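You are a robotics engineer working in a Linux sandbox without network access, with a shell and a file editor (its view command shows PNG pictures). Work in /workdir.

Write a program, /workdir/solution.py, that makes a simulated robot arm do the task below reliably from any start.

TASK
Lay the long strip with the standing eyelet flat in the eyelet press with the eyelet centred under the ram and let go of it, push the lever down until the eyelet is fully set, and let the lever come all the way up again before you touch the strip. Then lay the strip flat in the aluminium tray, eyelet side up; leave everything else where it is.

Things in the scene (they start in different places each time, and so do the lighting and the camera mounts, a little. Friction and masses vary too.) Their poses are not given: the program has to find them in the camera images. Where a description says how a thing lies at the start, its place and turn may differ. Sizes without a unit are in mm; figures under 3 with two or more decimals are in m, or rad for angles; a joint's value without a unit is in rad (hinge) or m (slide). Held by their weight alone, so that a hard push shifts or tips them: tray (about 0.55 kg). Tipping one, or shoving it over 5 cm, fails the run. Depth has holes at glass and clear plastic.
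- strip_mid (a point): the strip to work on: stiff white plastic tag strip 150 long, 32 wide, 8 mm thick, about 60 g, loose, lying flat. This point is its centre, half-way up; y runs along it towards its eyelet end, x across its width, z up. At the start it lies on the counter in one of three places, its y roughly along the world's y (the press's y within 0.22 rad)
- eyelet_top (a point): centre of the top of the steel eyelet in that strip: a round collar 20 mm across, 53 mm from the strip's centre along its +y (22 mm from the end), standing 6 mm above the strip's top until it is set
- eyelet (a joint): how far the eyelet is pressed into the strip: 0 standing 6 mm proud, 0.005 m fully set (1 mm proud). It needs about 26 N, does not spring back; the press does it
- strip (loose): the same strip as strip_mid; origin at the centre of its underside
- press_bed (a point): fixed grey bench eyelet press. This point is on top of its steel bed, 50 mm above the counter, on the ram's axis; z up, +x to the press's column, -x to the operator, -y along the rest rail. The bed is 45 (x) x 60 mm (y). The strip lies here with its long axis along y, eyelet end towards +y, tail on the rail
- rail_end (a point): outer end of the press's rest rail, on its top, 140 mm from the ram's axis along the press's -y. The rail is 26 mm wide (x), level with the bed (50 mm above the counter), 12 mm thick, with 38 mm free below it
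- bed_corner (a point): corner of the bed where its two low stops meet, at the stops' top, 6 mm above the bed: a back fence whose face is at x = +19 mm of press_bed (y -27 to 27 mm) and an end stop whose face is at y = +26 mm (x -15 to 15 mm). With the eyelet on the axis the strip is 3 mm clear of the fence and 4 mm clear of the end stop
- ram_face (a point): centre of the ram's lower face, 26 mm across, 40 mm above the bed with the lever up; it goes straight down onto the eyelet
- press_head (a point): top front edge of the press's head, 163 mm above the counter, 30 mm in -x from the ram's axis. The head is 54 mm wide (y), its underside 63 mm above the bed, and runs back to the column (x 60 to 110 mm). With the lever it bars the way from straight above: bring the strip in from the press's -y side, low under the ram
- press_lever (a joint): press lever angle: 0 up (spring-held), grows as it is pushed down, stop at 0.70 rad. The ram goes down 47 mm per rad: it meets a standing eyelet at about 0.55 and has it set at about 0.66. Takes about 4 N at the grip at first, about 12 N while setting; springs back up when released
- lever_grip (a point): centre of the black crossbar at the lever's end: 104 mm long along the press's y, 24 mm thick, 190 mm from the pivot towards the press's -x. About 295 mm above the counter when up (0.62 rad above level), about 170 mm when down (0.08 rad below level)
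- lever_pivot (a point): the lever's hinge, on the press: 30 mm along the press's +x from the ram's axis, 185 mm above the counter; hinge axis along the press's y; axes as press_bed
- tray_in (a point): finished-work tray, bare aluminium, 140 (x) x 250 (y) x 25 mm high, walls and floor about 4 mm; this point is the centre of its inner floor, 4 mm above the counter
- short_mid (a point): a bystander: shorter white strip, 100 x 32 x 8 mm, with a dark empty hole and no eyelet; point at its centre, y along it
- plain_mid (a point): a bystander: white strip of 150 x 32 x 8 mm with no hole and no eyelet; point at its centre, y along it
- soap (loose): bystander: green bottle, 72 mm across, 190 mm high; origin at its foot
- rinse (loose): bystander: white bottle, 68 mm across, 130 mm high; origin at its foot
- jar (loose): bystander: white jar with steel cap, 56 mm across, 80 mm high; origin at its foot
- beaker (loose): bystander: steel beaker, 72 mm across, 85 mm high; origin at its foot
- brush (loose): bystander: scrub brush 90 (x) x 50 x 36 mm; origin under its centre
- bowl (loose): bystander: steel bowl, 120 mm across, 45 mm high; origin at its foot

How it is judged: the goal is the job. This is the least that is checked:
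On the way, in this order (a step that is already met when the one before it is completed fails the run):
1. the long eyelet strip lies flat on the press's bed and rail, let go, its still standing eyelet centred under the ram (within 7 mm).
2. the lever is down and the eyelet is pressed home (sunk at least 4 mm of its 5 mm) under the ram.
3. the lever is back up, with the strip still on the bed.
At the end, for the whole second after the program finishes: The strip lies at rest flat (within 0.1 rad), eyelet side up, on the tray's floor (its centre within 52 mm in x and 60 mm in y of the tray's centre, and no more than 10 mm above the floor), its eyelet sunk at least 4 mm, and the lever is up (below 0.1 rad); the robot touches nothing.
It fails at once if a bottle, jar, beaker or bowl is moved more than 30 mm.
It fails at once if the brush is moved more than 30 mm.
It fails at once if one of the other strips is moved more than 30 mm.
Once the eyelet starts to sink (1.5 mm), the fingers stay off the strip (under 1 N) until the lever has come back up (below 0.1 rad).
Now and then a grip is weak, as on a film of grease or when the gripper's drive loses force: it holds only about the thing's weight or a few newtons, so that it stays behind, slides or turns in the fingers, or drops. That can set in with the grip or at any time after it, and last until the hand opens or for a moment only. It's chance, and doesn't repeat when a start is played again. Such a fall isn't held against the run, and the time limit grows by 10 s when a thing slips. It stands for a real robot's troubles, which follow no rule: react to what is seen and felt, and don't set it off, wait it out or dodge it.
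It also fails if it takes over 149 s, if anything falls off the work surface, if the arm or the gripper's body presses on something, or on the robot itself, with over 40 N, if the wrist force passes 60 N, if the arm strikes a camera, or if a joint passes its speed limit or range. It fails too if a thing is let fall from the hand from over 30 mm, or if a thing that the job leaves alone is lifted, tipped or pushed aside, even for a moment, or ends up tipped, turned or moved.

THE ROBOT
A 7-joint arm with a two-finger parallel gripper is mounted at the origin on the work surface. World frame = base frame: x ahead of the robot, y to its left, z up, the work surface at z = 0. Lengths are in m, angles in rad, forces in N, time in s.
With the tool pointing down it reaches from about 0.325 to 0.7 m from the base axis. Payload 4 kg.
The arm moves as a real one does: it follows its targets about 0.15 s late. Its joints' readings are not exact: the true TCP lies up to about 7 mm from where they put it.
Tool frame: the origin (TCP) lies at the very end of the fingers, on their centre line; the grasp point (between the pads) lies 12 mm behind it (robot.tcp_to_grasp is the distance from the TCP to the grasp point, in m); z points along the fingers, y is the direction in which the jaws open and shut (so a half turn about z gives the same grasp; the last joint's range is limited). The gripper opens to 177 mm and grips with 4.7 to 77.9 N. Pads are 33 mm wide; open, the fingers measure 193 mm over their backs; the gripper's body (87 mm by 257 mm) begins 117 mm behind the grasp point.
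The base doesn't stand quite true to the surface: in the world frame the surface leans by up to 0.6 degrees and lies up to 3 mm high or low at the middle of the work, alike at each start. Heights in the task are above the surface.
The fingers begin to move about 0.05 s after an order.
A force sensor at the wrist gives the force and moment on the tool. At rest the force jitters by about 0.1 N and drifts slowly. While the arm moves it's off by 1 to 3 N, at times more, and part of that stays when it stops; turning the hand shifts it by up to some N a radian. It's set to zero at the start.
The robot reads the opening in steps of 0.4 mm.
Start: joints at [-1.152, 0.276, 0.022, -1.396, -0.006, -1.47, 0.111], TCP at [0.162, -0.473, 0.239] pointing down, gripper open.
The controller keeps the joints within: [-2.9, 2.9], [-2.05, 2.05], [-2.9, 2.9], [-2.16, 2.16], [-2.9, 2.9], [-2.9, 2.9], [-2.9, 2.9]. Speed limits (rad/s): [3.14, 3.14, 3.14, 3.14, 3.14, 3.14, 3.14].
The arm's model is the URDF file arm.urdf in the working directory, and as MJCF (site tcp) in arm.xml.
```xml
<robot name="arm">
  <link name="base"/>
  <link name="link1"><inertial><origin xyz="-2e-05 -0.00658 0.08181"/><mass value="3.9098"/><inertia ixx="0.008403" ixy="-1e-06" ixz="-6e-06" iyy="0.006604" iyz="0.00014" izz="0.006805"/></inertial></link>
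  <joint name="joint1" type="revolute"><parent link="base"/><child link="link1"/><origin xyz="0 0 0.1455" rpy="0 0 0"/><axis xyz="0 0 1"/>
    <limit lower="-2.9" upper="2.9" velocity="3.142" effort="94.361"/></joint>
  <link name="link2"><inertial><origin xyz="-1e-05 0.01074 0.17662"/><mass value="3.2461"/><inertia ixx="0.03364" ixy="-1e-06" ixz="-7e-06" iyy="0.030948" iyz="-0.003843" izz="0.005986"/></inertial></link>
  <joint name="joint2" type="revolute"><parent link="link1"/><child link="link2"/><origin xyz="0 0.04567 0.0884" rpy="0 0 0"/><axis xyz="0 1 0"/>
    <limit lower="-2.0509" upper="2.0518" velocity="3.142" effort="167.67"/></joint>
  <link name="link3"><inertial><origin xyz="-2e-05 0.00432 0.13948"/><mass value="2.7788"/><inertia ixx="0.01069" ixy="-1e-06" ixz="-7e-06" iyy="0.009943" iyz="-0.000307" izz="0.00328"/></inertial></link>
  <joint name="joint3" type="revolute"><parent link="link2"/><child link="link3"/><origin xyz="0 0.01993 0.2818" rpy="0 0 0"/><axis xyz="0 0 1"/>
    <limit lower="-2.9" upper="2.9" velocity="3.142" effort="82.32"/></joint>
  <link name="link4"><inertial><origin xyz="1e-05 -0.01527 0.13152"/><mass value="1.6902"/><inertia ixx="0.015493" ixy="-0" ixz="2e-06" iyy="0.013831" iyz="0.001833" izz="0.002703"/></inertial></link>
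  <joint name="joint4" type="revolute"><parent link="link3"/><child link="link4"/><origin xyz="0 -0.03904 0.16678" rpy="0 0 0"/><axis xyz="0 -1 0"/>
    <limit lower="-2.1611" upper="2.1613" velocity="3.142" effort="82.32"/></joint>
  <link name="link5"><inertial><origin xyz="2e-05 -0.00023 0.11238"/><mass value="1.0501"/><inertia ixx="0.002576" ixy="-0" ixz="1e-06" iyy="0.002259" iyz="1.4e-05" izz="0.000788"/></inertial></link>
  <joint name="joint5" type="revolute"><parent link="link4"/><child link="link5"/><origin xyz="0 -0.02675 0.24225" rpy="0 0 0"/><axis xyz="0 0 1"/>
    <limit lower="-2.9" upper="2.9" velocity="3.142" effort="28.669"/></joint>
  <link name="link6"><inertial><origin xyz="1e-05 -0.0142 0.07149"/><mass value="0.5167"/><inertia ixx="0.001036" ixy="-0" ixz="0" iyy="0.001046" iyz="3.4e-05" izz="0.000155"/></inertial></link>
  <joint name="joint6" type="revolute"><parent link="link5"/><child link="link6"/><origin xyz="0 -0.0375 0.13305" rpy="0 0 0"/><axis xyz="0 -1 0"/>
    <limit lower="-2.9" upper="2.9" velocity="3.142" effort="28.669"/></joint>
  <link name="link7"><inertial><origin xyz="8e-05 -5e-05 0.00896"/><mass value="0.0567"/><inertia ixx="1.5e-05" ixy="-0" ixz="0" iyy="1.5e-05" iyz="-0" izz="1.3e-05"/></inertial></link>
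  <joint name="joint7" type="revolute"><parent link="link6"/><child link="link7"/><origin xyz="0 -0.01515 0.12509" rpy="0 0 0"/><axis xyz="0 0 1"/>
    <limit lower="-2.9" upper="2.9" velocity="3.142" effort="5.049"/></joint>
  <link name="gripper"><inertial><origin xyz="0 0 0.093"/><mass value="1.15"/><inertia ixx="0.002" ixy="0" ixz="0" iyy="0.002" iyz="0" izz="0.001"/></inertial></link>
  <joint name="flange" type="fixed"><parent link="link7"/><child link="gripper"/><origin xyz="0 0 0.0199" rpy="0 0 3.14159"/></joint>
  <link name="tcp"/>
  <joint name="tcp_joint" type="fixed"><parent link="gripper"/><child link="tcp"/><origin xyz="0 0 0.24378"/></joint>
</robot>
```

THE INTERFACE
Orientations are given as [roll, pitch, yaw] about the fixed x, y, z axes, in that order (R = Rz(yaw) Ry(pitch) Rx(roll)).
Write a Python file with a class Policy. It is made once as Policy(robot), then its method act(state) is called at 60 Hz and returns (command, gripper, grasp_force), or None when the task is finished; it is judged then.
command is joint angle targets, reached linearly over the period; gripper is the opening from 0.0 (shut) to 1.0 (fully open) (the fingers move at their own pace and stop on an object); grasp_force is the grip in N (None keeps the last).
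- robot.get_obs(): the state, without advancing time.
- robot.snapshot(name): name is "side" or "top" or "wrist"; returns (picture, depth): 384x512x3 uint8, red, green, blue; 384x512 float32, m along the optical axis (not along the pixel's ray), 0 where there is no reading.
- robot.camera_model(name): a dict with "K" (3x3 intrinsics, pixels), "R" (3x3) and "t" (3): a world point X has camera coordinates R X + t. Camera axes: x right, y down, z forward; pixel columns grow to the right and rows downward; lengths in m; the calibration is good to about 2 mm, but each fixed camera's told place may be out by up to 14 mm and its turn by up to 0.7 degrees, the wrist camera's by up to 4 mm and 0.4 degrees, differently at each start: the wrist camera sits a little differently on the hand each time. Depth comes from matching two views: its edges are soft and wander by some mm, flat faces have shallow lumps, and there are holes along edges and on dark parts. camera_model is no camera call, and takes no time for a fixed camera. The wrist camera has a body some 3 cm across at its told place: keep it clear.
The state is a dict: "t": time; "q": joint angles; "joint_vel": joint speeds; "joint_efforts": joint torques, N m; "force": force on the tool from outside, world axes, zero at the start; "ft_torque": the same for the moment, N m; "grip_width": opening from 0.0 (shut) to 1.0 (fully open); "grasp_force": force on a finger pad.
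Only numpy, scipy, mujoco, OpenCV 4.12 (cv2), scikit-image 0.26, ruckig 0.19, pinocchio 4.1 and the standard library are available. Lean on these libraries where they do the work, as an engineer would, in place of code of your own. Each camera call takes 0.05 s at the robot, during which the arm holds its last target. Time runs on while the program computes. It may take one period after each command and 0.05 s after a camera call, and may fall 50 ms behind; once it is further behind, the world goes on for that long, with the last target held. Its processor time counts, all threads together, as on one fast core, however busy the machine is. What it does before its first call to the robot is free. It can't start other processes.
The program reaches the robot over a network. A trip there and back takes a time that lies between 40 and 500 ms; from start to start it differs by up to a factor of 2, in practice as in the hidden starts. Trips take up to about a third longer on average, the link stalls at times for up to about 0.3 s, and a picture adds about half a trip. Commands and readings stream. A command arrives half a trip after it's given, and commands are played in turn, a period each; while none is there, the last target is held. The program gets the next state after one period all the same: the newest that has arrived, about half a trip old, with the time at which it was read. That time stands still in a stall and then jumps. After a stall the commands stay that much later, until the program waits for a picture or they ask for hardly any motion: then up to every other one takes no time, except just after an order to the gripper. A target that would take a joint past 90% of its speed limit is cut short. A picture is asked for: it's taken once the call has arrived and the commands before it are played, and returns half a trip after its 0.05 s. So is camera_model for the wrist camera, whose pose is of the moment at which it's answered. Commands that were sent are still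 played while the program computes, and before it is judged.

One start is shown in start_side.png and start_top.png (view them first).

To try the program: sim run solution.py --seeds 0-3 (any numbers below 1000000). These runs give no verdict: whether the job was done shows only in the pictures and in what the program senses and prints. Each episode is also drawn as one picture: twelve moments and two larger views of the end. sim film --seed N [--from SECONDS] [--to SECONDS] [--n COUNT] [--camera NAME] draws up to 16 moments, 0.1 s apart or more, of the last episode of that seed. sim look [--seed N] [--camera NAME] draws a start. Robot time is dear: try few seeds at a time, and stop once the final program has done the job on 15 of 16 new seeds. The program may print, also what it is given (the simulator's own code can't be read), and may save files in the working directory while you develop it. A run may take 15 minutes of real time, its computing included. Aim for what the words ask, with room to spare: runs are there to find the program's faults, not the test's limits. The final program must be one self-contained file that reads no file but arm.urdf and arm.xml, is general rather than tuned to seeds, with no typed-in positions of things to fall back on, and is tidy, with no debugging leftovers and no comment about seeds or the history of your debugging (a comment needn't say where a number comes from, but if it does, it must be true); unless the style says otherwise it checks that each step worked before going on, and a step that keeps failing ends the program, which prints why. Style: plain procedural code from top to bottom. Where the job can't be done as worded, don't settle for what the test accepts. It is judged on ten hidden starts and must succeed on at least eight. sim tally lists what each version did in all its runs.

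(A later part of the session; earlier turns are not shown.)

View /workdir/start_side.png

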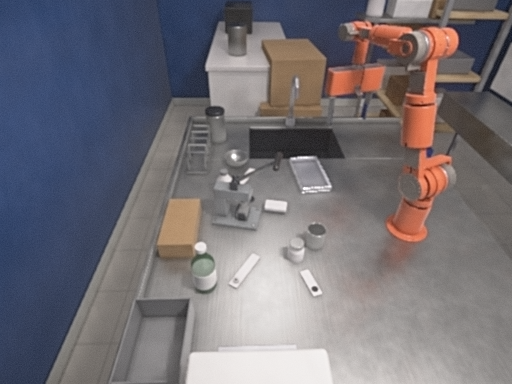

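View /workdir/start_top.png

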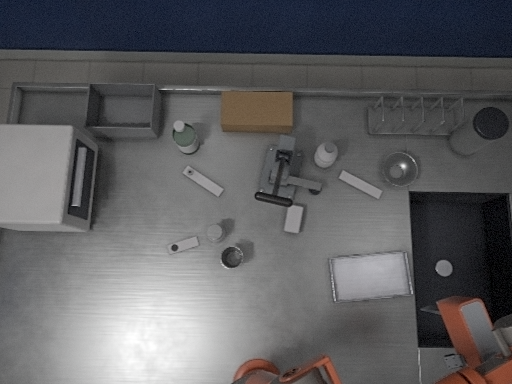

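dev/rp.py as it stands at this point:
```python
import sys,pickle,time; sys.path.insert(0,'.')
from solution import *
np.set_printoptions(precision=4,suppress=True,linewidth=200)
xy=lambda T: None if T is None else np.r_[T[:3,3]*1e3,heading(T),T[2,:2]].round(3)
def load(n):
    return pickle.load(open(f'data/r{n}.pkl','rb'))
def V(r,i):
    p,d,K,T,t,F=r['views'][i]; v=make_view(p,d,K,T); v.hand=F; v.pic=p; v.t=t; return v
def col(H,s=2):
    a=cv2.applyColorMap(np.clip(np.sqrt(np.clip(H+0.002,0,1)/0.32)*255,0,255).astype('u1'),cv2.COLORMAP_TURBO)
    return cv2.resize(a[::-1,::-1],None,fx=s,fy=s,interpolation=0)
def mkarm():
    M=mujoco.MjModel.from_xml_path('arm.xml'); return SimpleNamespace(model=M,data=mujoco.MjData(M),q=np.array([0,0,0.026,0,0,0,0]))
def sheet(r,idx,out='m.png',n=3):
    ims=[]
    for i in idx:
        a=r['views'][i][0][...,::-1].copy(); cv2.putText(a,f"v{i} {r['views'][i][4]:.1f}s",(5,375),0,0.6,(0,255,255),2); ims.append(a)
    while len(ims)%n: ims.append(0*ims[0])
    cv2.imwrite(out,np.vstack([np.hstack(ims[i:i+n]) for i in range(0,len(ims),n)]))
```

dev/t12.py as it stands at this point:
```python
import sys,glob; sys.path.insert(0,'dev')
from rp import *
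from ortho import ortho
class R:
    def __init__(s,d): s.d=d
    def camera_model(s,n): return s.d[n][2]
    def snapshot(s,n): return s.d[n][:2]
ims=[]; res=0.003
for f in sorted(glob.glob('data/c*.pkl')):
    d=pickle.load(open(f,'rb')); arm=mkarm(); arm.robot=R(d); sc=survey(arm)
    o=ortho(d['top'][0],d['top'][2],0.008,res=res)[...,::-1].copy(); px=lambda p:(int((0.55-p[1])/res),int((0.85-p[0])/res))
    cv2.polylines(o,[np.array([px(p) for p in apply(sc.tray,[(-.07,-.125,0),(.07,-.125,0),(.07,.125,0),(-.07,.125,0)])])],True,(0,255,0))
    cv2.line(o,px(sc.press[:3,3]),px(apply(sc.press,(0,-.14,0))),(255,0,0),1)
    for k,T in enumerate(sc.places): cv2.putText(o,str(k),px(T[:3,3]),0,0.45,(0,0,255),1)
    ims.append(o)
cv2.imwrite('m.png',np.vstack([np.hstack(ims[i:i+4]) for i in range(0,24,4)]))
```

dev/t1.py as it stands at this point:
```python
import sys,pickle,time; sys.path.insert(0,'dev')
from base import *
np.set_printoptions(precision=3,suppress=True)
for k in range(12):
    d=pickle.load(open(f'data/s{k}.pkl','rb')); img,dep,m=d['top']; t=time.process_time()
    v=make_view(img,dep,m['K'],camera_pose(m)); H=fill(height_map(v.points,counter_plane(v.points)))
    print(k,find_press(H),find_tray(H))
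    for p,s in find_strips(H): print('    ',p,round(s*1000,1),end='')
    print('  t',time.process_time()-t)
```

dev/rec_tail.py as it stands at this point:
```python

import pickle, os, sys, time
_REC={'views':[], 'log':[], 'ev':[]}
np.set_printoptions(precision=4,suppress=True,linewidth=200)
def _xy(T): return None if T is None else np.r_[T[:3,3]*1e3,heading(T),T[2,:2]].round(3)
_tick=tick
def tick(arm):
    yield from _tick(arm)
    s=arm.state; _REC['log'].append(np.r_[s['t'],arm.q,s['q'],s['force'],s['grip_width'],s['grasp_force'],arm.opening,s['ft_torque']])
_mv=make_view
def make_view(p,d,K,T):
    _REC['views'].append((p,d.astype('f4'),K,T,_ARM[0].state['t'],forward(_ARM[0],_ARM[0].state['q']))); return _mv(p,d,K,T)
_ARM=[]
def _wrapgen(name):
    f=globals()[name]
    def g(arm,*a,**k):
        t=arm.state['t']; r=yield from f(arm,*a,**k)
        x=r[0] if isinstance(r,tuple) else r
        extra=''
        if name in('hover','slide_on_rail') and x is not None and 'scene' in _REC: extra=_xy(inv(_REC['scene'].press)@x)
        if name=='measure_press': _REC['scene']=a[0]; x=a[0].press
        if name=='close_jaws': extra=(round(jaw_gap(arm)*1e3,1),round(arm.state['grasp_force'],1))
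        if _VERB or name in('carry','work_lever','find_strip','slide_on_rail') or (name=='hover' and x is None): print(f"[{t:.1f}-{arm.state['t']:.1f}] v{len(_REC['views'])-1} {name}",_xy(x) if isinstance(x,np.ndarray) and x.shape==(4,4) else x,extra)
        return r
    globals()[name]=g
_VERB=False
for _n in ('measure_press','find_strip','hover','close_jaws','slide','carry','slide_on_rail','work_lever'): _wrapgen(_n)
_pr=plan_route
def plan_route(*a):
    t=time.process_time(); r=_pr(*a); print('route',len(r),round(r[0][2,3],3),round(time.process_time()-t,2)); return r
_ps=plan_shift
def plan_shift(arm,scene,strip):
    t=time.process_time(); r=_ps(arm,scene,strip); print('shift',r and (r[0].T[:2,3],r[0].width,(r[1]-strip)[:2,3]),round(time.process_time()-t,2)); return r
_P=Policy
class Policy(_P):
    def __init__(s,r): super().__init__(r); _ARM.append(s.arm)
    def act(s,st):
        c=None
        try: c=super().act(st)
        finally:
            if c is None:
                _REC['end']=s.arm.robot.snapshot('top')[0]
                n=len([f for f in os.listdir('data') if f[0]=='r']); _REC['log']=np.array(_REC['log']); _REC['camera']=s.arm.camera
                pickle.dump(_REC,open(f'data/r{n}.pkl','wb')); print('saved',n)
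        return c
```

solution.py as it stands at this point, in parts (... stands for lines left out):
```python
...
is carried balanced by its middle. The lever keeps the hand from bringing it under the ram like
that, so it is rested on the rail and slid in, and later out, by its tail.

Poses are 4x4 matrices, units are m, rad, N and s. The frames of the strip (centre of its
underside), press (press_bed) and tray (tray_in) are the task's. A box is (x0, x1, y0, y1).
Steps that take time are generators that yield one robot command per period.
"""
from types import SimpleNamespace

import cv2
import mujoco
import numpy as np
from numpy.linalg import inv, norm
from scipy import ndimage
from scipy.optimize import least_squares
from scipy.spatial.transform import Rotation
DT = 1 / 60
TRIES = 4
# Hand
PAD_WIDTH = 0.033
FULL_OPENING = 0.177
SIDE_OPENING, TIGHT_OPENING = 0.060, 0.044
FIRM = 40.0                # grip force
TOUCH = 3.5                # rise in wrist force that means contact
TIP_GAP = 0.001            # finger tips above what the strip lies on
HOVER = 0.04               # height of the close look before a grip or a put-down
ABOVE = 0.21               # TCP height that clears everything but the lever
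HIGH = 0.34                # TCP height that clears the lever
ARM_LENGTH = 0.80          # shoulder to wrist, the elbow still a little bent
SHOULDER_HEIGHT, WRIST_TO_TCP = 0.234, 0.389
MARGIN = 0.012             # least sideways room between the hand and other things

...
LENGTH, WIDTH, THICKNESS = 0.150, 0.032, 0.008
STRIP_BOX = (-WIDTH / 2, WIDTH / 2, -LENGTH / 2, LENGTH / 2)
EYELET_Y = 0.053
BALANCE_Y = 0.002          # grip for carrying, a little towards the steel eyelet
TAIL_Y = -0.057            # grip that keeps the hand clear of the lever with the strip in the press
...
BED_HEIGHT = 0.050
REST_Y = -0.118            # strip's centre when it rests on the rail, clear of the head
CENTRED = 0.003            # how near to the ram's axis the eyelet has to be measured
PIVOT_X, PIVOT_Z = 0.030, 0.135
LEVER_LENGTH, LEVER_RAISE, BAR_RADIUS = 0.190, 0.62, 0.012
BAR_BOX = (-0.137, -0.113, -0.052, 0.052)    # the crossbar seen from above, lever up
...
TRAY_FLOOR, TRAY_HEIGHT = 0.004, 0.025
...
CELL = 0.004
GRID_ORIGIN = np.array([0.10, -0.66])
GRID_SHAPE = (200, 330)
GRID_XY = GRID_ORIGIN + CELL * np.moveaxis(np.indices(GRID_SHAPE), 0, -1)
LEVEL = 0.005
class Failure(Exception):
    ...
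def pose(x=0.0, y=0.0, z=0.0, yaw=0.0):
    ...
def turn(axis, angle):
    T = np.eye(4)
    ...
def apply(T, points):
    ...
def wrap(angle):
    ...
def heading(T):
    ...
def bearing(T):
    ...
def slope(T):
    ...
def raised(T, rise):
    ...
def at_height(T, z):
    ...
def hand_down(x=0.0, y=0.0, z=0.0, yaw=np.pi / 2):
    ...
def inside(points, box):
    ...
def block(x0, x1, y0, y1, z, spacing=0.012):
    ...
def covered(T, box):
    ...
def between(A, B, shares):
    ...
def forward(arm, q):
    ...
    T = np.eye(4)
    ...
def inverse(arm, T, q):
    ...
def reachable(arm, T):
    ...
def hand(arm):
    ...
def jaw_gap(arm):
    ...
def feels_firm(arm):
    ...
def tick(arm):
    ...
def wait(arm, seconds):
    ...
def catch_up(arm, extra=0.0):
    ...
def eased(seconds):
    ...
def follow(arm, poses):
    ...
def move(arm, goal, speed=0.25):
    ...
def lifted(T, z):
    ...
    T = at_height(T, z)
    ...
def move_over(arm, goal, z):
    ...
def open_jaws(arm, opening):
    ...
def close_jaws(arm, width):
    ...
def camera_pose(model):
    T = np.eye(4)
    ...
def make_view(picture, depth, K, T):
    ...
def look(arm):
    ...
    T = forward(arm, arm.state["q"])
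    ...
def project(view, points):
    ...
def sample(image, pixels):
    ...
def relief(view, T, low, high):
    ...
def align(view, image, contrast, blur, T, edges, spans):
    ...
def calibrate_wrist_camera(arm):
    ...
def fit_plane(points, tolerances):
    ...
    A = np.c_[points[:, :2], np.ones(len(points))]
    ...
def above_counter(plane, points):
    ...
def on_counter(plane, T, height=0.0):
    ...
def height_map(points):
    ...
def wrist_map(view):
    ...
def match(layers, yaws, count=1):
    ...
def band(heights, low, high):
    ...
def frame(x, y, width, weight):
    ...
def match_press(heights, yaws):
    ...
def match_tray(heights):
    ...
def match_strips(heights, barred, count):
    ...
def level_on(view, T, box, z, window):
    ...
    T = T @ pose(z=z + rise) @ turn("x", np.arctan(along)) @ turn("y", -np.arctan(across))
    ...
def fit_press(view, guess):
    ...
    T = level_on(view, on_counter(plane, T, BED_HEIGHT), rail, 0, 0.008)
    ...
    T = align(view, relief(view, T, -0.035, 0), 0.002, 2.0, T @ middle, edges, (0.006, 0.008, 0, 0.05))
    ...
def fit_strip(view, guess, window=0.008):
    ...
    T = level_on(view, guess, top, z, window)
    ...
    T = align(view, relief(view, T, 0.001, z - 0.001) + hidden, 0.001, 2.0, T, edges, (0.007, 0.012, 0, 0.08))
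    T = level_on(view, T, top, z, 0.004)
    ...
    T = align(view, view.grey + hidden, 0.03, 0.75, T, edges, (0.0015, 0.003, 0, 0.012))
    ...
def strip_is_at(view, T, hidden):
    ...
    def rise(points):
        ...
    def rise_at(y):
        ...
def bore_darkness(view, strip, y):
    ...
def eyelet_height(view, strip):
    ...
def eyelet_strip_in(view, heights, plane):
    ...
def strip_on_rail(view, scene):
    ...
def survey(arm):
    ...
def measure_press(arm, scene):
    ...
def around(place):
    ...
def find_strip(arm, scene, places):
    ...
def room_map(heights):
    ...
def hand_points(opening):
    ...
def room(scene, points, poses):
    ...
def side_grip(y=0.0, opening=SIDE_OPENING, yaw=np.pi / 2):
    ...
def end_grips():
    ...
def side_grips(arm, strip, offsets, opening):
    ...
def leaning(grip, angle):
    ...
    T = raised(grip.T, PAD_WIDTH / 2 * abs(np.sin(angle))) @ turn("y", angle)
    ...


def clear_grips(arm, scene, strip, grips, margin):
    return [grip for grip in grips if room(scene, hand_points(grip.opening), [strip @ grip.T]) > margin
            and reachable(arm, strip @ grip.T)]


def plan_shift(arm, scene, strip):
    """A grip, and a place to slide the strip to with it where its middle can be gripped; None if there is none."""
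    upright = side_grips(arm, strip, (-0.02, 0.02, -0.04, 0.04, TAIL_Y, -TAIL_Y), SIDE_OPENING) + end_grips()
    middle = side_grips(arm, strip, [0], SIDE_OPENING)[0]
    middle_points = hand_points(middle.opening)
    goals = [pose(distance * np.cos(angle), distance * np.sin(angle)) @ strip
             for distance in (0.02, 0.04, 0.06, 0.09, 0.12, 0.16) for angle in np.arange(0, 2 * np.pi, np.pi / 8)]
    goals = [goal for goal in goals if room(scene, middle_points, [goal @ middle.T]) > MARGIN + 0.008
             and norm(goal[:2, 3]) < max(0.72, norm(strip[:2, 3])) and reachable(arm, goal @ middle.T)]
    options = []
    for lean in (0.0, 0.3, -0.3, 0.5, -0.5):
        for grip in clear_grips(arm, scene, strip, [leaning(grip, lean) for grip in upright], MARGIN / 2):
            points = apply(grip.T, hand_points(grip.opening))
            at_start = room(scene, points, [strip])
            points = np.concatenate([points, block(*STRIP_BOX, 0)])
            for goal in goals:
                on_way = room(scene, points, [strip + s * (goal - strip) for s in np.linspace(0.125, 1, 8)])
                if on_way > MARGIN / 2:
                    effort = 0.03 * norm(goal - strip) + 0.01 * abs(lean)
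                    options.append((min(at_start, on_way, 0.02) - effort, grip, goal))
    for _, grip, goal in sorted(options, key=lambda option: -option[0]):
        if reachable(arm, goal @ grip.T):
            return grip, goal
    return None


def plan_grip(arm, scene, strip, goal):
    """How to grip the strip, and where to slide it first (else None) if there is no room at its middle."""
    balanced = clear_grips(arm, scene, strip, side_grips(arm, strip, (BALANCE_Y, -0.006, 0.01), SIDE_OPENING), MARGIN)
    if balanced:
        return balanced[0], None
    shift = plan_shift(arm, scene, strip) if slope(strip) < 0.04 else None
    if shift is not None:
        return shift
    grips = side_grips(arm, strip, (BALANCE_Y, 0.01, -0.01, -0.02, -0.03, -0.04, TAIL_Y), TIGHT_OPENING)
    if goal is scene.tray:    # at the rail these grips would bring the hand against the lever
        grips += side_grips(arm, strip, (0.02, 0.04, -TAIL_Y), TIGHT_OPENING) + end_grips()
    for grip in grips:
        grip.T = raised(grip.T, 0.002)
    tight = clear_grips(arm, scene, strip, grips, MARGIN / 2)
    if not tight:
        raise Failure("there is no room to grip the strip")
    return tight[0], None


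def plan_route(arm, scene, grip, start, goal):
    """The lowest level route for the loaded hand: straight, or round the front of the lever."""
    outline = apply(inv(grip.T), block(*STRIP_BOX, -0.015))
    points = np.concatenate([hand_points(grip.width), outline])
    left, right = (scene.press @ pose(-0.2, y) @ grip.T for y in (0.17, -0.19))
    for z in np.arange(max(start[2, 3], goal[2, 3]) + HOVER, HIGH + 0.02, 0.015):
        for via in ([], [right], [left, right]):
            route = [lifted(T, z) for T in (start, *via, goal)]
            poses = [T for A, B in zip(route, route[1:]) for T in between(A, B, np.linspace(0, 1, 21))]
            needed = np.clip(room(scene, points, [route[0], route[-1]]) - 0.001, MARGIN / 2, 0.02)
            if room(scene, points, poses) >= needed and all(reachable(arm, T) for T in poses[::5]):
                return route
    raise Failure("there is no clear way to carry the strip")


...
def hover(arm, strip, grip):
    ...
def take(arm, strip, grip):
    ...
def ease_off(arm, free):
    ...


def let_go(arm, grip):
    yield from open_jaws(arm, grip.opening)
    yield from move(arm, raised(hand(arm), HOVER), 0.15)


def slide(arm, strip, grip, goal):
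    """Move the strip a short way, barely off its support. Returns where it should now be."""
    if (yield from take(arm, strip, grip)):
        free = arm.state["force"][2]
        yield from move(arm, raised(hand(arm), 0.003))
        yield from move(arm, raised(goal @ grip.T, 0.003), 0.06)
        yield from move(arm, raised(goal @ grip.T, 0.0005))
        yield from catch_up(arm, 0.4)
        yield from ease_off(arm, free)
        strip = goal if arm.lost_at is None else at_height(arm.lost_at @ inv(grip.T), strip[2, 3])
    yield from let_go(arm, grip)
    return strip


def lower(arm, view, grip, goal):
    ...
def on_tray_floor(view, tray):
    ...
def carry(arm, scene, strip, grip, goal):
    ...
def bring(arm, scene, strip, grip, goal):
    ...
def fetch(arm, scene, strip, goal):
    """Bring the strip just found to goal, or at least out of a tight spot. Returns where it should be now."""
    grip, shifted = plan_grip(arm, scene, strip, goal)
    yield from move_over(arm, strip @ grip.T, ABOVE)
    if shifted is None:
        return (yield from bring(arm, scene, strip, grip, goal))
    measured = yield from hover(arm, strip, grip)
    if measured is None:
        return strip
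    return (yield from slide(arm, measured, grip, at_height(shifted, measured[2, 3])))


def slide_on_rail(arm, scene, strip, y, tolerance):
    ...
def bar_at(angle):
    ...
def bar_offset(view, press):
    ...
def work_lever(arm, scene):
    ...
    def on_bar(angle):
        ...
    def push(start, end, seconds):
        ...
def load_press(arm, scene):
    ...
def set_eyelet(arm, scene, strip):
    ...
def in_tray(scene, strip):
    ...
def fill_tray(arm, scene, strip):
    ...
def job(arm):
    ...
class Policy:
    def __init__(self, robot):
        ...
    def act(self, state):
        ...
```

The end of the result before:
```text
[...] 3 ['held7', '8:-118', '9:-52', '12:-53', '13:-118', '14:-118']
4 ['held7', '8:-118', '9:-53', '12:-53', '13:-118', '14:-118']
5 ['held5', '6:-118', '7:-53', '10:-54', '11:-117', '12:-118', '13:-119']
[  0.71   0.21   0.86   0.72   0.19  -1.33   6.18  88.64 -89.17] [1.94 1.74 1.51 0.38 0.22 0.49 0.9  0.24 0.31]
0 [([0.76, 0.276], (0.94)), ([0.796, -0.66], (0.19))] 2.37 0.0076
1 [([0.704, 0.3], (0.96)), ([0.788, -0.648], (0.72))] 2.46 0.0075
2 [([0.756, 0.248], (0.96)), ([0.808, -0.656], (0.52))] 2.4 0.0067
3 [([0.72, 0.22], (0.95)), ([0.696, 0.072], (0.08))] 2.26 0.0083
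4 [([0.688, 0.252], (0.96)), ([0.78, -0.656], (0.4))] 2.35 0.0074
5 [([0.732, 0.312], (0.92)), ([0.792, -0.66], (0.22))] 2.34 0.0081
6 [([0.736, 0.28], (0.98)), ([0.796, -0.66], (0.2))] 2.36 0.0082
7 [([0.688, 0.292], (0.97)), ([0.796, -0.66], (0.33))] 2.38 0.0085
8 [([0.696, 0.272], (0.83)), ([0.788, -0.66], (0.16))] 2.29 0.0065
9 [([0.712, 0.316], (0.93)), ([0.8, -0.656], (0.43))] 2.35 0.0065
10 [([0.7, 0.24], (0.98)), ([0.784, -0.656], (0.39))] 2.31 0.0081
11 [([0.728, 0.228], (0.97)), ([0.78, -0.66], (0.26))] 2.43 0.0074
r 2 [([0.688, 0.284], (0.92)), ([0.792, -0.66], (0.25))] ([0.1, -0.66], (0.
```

```bash
cd /workdir; python - <<'E'
s=open('solution.py').read()
def rep(a,b,n=1):
    global s
    assert s.count(a)==n,(s.count(a),a)
    s=s.replace(a,b)
rep("             and norm(goal[:2, 3]) < max(0.72, norm(strip[:2, 3])) and reachable(arm, goal @ middle.T)]","             and norm(goal[:2, 3]) < 0.76 and reachable(arm, goal @ middle.T)]")
rep("effort = 0.03 * norm(goal - strip) + 0.01 * abs(lean)","effort = 0.03 * norm(goal - strip) + 0.01 * abs(lean) + 0.1 * max(0, norm(goal[:2, 3]) - 0.7)")
open('solution.py','w').write(s)
E
cat > dev/t14.py <<'E'
import sys,glob; sys.path.insert(0,'dev')
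from rp import *
class R:
    def __init__(s,d): s.d=d
    def camera_model(s,n): return s.d[n][2]
    def snapshot(s,n): return s.d[n][:2]
fs=sorted(glob.glob('data/c*.pkl'))+[f'data/s{k}.pkl' for k in range(12)]
from collections import Counter; C=Counter(); rng=np.random.default_rng(1)
for k,f in enumerate(fs):
  d=pickle.load(open(f,'rb')); arm=mkarm(); arm.robot=R(d); sc=survey(arm)
  for e in range(3):
   for rep in range(2):
    H=sc.heights*(ndimage.median_filter(sc.heights,3)>0.018); H[covered(sc.press,BAR_BOX)]=0.307
    S=at_height(sc.places[e],0)@pose(*(rep*rng.uniform(-1,1,4)*[.012,.012,0,.15]))
    for j,T in enumerate(sc.places[:3]):
        if j!=e: H[covered(T,(-.018,.018,-.07,.07))&(H<0.01)]=0.008
    H[covered(sc.tray,(-.073,.073,-.128,.128))&~covered(sc.tray,(-.063,.063,-.118,.118))]=0.025
    if H[covered(S,(-.026,.026,-.085,.085))].max()>0.005 or norm(S[:2,3])>0.75: continue
    sc.room=room_map(H); sc.counter=np.zeros(3); rest=sc.press@pose(y=REST_Y)
    try:
        g,sh=plan_grip(arm,sc,S,rest); kind='direct' if g.opening==0.06 else 'tight'
        if sh is not None: kind=f'shift{slope(g.T):.1f}'; S=sh; g,sh=plan_grip(arm,sc,S,rest)
        r=plan_route(arm,sc,g,S@g.T,rest@g.T); C[kind]+=1
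        if r[0][2,3]>0.22 and rep==0 and e==0:
            o=apply(inv(g.T),block(*STRIP_BOX,-0.015)); rr=[lifted(T,0.196) for T in r]; ps=[T for A,B in zip(rr,rr[1:]) for T in between(A,B,np.linspace(0,1,21))]
            print(k,r[0][2,3].round(3),room(sc,o,ps),room(sc,hand_points(.032),ps),all(reachable(arm,T) for T in ps[::5]),np.argmin([room(sc,o,[p]) for p in ps]),np.argmin([room(sc,hand_points(.032),[p]) for p in ps]))
    except Failure as x: print(k,e,rep,'FAIL',x,xy(S),xy(sc.press)); C['fail']+=1
print(C)
E
python dev/t14.py
```

```text
6 1 0 FAIL there is no room to grip the strip [540.    276.      0.     -0.051   0.      0.   ] [680.   116.    50.     0.04   0.     0.  ]
6 1 1 FAIL there is no room to grip the strip [532.386 273.804   0.      0.052   0.      0.   ] [680.   116.    50.     0.04   0.     0.  ]
8 0 0 FAIL there is no room to grip the strip [596.    308.      0.      0.349   0.      0.   ] [632. 132.  50.   0.   0.   0.]
14 0.241 0.0231752 0.0175752 True 62 27
17 2 1 FAIL there is no room to grip the strip [566.33  328.086   0.      0.165   0.      0.   ] [596.   184.    50.     0.08   0.     0.  ]
25 0 0 FAIL there is no room to grip the strip [592.    368.      0.     -0.131   0.      0.   ] [544.  144.   50.    0.2   0.    0. ]
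25 0 1 FAIL there is no room to grip the strip [584.43  360.83    0.     -0.256   0.      0.   ] [544.  144.   50.    0.2   0.    0. ]
28 0.241 0.022400001 0.0175752 True 62 28
29 0.241 0.0231752 0.0199876 True 62 29
Counter({'direct': 128, 'shift0.0': 44, 'shift0.3': 10, 'fail': 6, 'shift0.5': 1, 'tight': 1})
```

```bash
cd /workdir; sed -i 's/scene.press @ pose(-0.2, y)/scene.press @ pose(-0.21, y)/' solution.py; python - <<'E'
s=open('dev/t14.py').read()
s=s.replace("C['fail']+=1\n","""C['fail']+=1; up=side_grips(arm,S,(-.057,-.04,-.02,0,.02,.04,.057),.06)+end_grips(); print(np.array([[room(sc,hand_points(g.opening),[S@leaning(g,l).T]) for g in up] for l in (-.5,-.3,0,.3,.5)]).round(3)); H2=H.copy(); H2[covered(S,STRIP_BOX)]=0.05; H2[sc.room[28]==0]=np.maximum(H2,0.15)[sc.room[28]==0]; globals().setdefault('ims',[]).append(col(H2,3)[:500,:600])
""")
s+="\nims+=[0*ims[0]]*6; cv2.imwrite('m.png',np.vstack([np.hstack(ims[:3]),np.hstack(ims[3:6])]))"
open('dev/t14.py','w').write(s)
E
python dev/t14.py
```

View /workdir/m.png

```text
6 1 0 FAIL there is no room to grip the strip [540.    276.      0.     -0.051   0.      0.   ] [680.   116.    50.     0.04   0.     0.  ]
[[0.    0.    0.    0.    0.    0.013 0.018 0.    0.008]
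 [0.    0.    0.    0.    0.    0.    0.006 0.    0.   ]
 [0.    0.    0.    0.    0.    0.    0.    0.    0.   ]
 [0.    0.    0.    0.    0.    0.    0.    0.    0.   ]
 [0.    0.    0.    0.    0.    0.    0.    0.008 0.   ]]
6 1 1 FAIL there is no room to grip the strip [532.386 273.804   0.      0.052   0.      0.   ] [680.   116.    50.     0.04   0.     0.  ]
[[0.    0.    0.    0.004 0.012 0.008 0.008 0.    0.004]
 [0.    0.    0.    0.    0.    0.008 0.008 0.    0.   ]
 [0.    0.    0.    0.    0.    0.    0.    0.    0.   ]
 [0.    0.    0.    0.    0.    0.    0.    0.    0.   ]
 [0.    0.    0.    0.    0.    0.    0.    0.008 0.   ]]
8 0 0 FAIL there is no room to grip the strip [596.    308.      0.      0.349   0.      0.   ] [632. 132.  50.   0.   0.   0.]
[[0.    0.    0.006 0.008 0.008 0.008 0.004 0.    0.   ]
 [0.    0.    0.    0.    0.008 0.008 0.008 0.    0.008]
 [0.    0.    0.    0.    0.    0.004 0.008 0.018 0.   ]
 [0.    0.    0.    0.    0.    0.    0.    0.    0.   ]
 [0.    0.    0.    0.    0.    0.    0.    0.    0.   ]]
17 2 1 FAIL there is no room to grip the strip [566.33  328.086   0.      0.165   0.      0.   ] [596.   184.    50.     0.08   0.     0.  ]
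[[0.    0.    0.    0.    0.004 0.004 0.    0.    0.   ]
 [0.    0.    0.    0.    0.    0.    0.012 0.    0.   ]
 [0.    0.    0.    0.    0.    0.    0.    0.    0.   ]
 [0.    0.    0.    0.    0.    0.    0.    0.    0.   ]
 [0.    0.    0.    0.    0.    0.    0.    0.    0.   ]]
25 0 0 FAIL there is no room to grip the strip [592.    368.      0.     -0.131   0.      0.   ] [544.  144.   50.    0.2   0.    0. ]
[[0.    0.    0.    0.008 0.    0.    0.    0.    0.04 ]
 [0.    0.    0.    0.    0.004 0.    0.    0.    0.04 ]
 [0.    0.    0.    0.    0.    0.    0.008 0.033 0.016]
 [0.    0.    0.    0.    0.    0.    0.    0.04  0.   ]
 [0.    0.    0.    0.    0.    0.    0.    0.028 0.   ]]
25 0 1 FAIL there is no room to grip the strip [584.43  360.83    0.     -0.256   0.      0.   ] [544.  144.   50.    0.2   0.    0. ]
[[0.    0.    0.    0.    0.    0.    0.    0.    0.031]
 [0.    0.    0.    0.    0.    0.004 0.    0.    0.031]
 [0.    0.    0.    0.    0.    0.    0.    0.029 0.026]
 [0.    0.    0.    0.    0.    0.    0.    0.031 0.   ]
 [0.    0.    0.    0.    0.    0.    0.    0.011 0.   ]]
Counter({'direct': 128, 'shift0.0': 44, 'shift0.3': 10, 'fail': 6, 'shift0.5': 1, 'tight': 1})
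```

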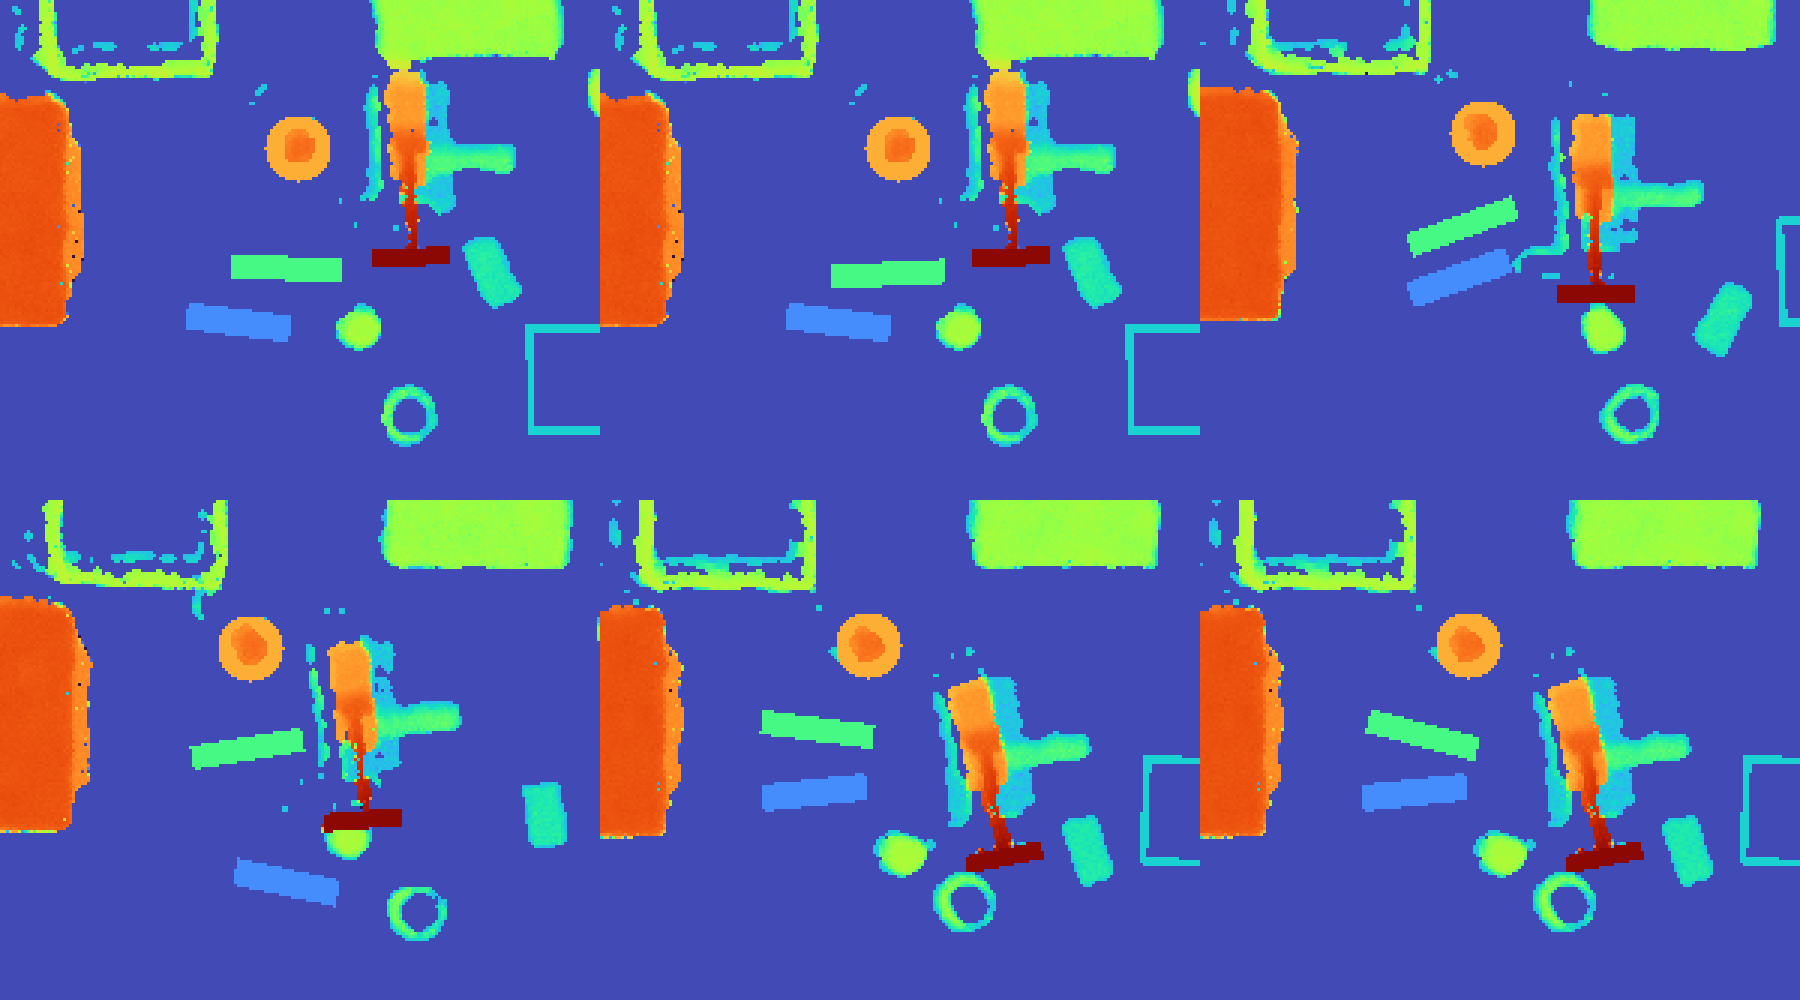

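```bash
cd /workdir; python - <<'E'
s=open('solution.py').read()
def rep(a,b,n=1):
    global s
    assert s.count(a)==n,(s.count(a),a)
    s=s.replace(a,b)
def cut(a,b,new):
    global s
    i=s.index(a); j=s.index(b,i); s=s[:i]+new+s[j:]
rep("HOVER = 0.04 ","SKIM, HOP = 0.003, 0.025   # lift for a short move: barely off the support, or over another strip\nHOVER = 0.04 ")
cut("def plan_shift","def plan_grip",'''def plan_shift(arm, scene, strip):
    """A grip, and a short move with it (goal and lift) to where the strip's middle can be gripped; else None."""
    upright = side_grips(arm, strip, (-0.02, 0.02, -0.04, 0.04, TAIL_Y, -TAIL_Y), SIDE_OPENING) + end_grips()
    middle = side_grips(arm, strip, [0], SIDE_OPENING)[0]
    middle_points = hand_points(middle.opening)
    goals = [pose(distance * np.cos(angle), distance * np.sin(angle)) @ strip
             for distance in (0.02, 0.04, 0.06, 0.09, 0.12, 0.16, 0.2) for angle in np.arange(0, 2 * np.pi, np.pi / 8)]
    goals = [goal for goal in goals if room(scene, middle_points, [goal @ middle.T]) > MARGIN + 0.008
             and norm(goal[:2, 3]) < 0.76 and reachable(arm, goal @ middle.T)]
    options = []
    for lean in (0.0, 0.3, -0.3, 0.5, -0.5):
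        for grip in clear_grips(arm, scene, strip, [leaning(grip, lean) for grip in upright], MARGIN / 2):
            points = apply(grip.T, hand_points(grip.opening))
            at_start = room(scene, points, [strip])
            points = np.concatenate([points, block(*STRIP_BOX, 0)])
            for goal, lift in product(goals, (SKIM, HOP)):
                way = [raised(strip + s * (goal - strip), lift / 2) for s in np.linspace(0.1, 1, 10)]
                least = min(at_start, room(scene, points, way + [goal]), 0.02)
                effort = norm(goal - strip) + 0.3 * abs(lean) + 5 * lift + 3 * max(0, norm(goal[:2, 3]) - 0.7)
                if least > MARGIN / 2:
                    options.append((least - 0.03 * effort, grip, SimpleNamespace(goal=goal, lift=lift)))
    for _, grip, shift in sorted(options, key=lambda option: -option[0]):
        if reachable(arm, shift.goal @ grip.T):
            return grip, shift
    return None


''')
rep("from types import SimpleNamespace\n","from itertools import product\nfrom types import SimpleNamespace\n")
rep('"""How to grip the strip, and where to slide it first (else None) if there is no room at its middle."""','"""How to grip the strip, and how to shift it first if there is no room at its middle (else None)."""')
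rep('''    shift = plan_shift(arm, scene, strip) if slope(strip) < 0.04 else None
    if shift is not None:
        return shift
''','''    plan = plan_shift(arm, scene, strip) if slope(strip) < 0.04 else None
    if plan is not None:
        return plan
''')
cut("def slide(","        yield from catch_up(arm, 0.4)",'''def slide(arm, strip, grip, goal, lift=SKIM):
    """Move the strip a short way just above its support. Returns where it should now be."""
    if (yield from take(arm, strip, grip)):
        free = arm.state["force"][2]
        yield from move(arm, raised(hand(arm), lift), 0.06)
        yield from move(arm, raised(goal @ grip.T, lift), 0.06)
        yield from move(arm, raised(goal @ grip.T, 0.0005), 0.03)
''')
rep("grip, shifted = plan_grip(arm, scene, strip, goal)","grip, shift = plan_grip(arm, scene, strip, goal)")
rep("    if shifted is None:\n","    if shift is None:\n")
rep("at_height(shifted, measured[2, 3])))","at_height(shift.goal, measured[2, 3]), shift.lift))")
open('solution.py','w').write(s)
s=open('dev/t14.py').read()
rep("kind=f'shift{slope(g.T):.1f}'; S=sh;","kind=f'shift{slope(g.T):.1f}/{sh.lift}'; S=sh.goal; C['maxcpu']=max(C['maxcpu'],time.process_time()-t);")
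rep("        g,sh=plan_grip(arm,sc,S,rest); kind=","        t=time.process_time(); g,sh=plan_grip(arm,sc,S,rest); kind=")
s=s[:s.index("\nims+=")]
open('dev/t14.py','w').write(s)
s=open('dev/rec_tail.py').read()
rep("(r[1]-strip)[:2,3])","round(slope(r[0].T),2),(r[1].goal-strip)[:2,3],r[1].lift)")
open('dev/rec_tail.py','w').write(s)
E
python dev/t14.py; awk 'length>120{print FNR": "length}' solution.py; ls -tr data/c*.pkl | cat -n | grep -E "c0.013658|c0.033090|c-0.017985|c-0.031963"
```

```text
17 2 1 FAIL there is no room to grip the strip [566.33  328.086   0.      0.165   0.      0.   ] [596.   184.    50.     0.08   0.     0.  ]
[[0.    0.    0.    0.    0.004 0.004 0.    0.    0.   ]
 [0.    0.    0.    0.    0.    0.    0.012 0.    0.   ]
 [0.    0.    0.    0.    0.    0.    0.    0.    0.   ]
 [0.    0.    0.    0.    0.    0.    0.    0.    0.   ]
 [0.    0.    0.    0.    0.    0.    0.    0.    0.   ]]
Counter({'direct': 128, 'shift0.0/0.003': 44, 'shift0.3/0.003': 10, 'shift0.5/0.025': 3, 'maxcpu': 1.0383506390000008, 'shift0.0/0.025': 1, 'fail': 1, 'shift0.5/0.003': 1, 'shift0.3/0.025': 1, 'tight': 1})
     3	data/c-0.031963.pkl
     6	data/c-0.017985.pkl
    12	data/c0.033090.pkl
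    13	data/c0.013658.pkl
```

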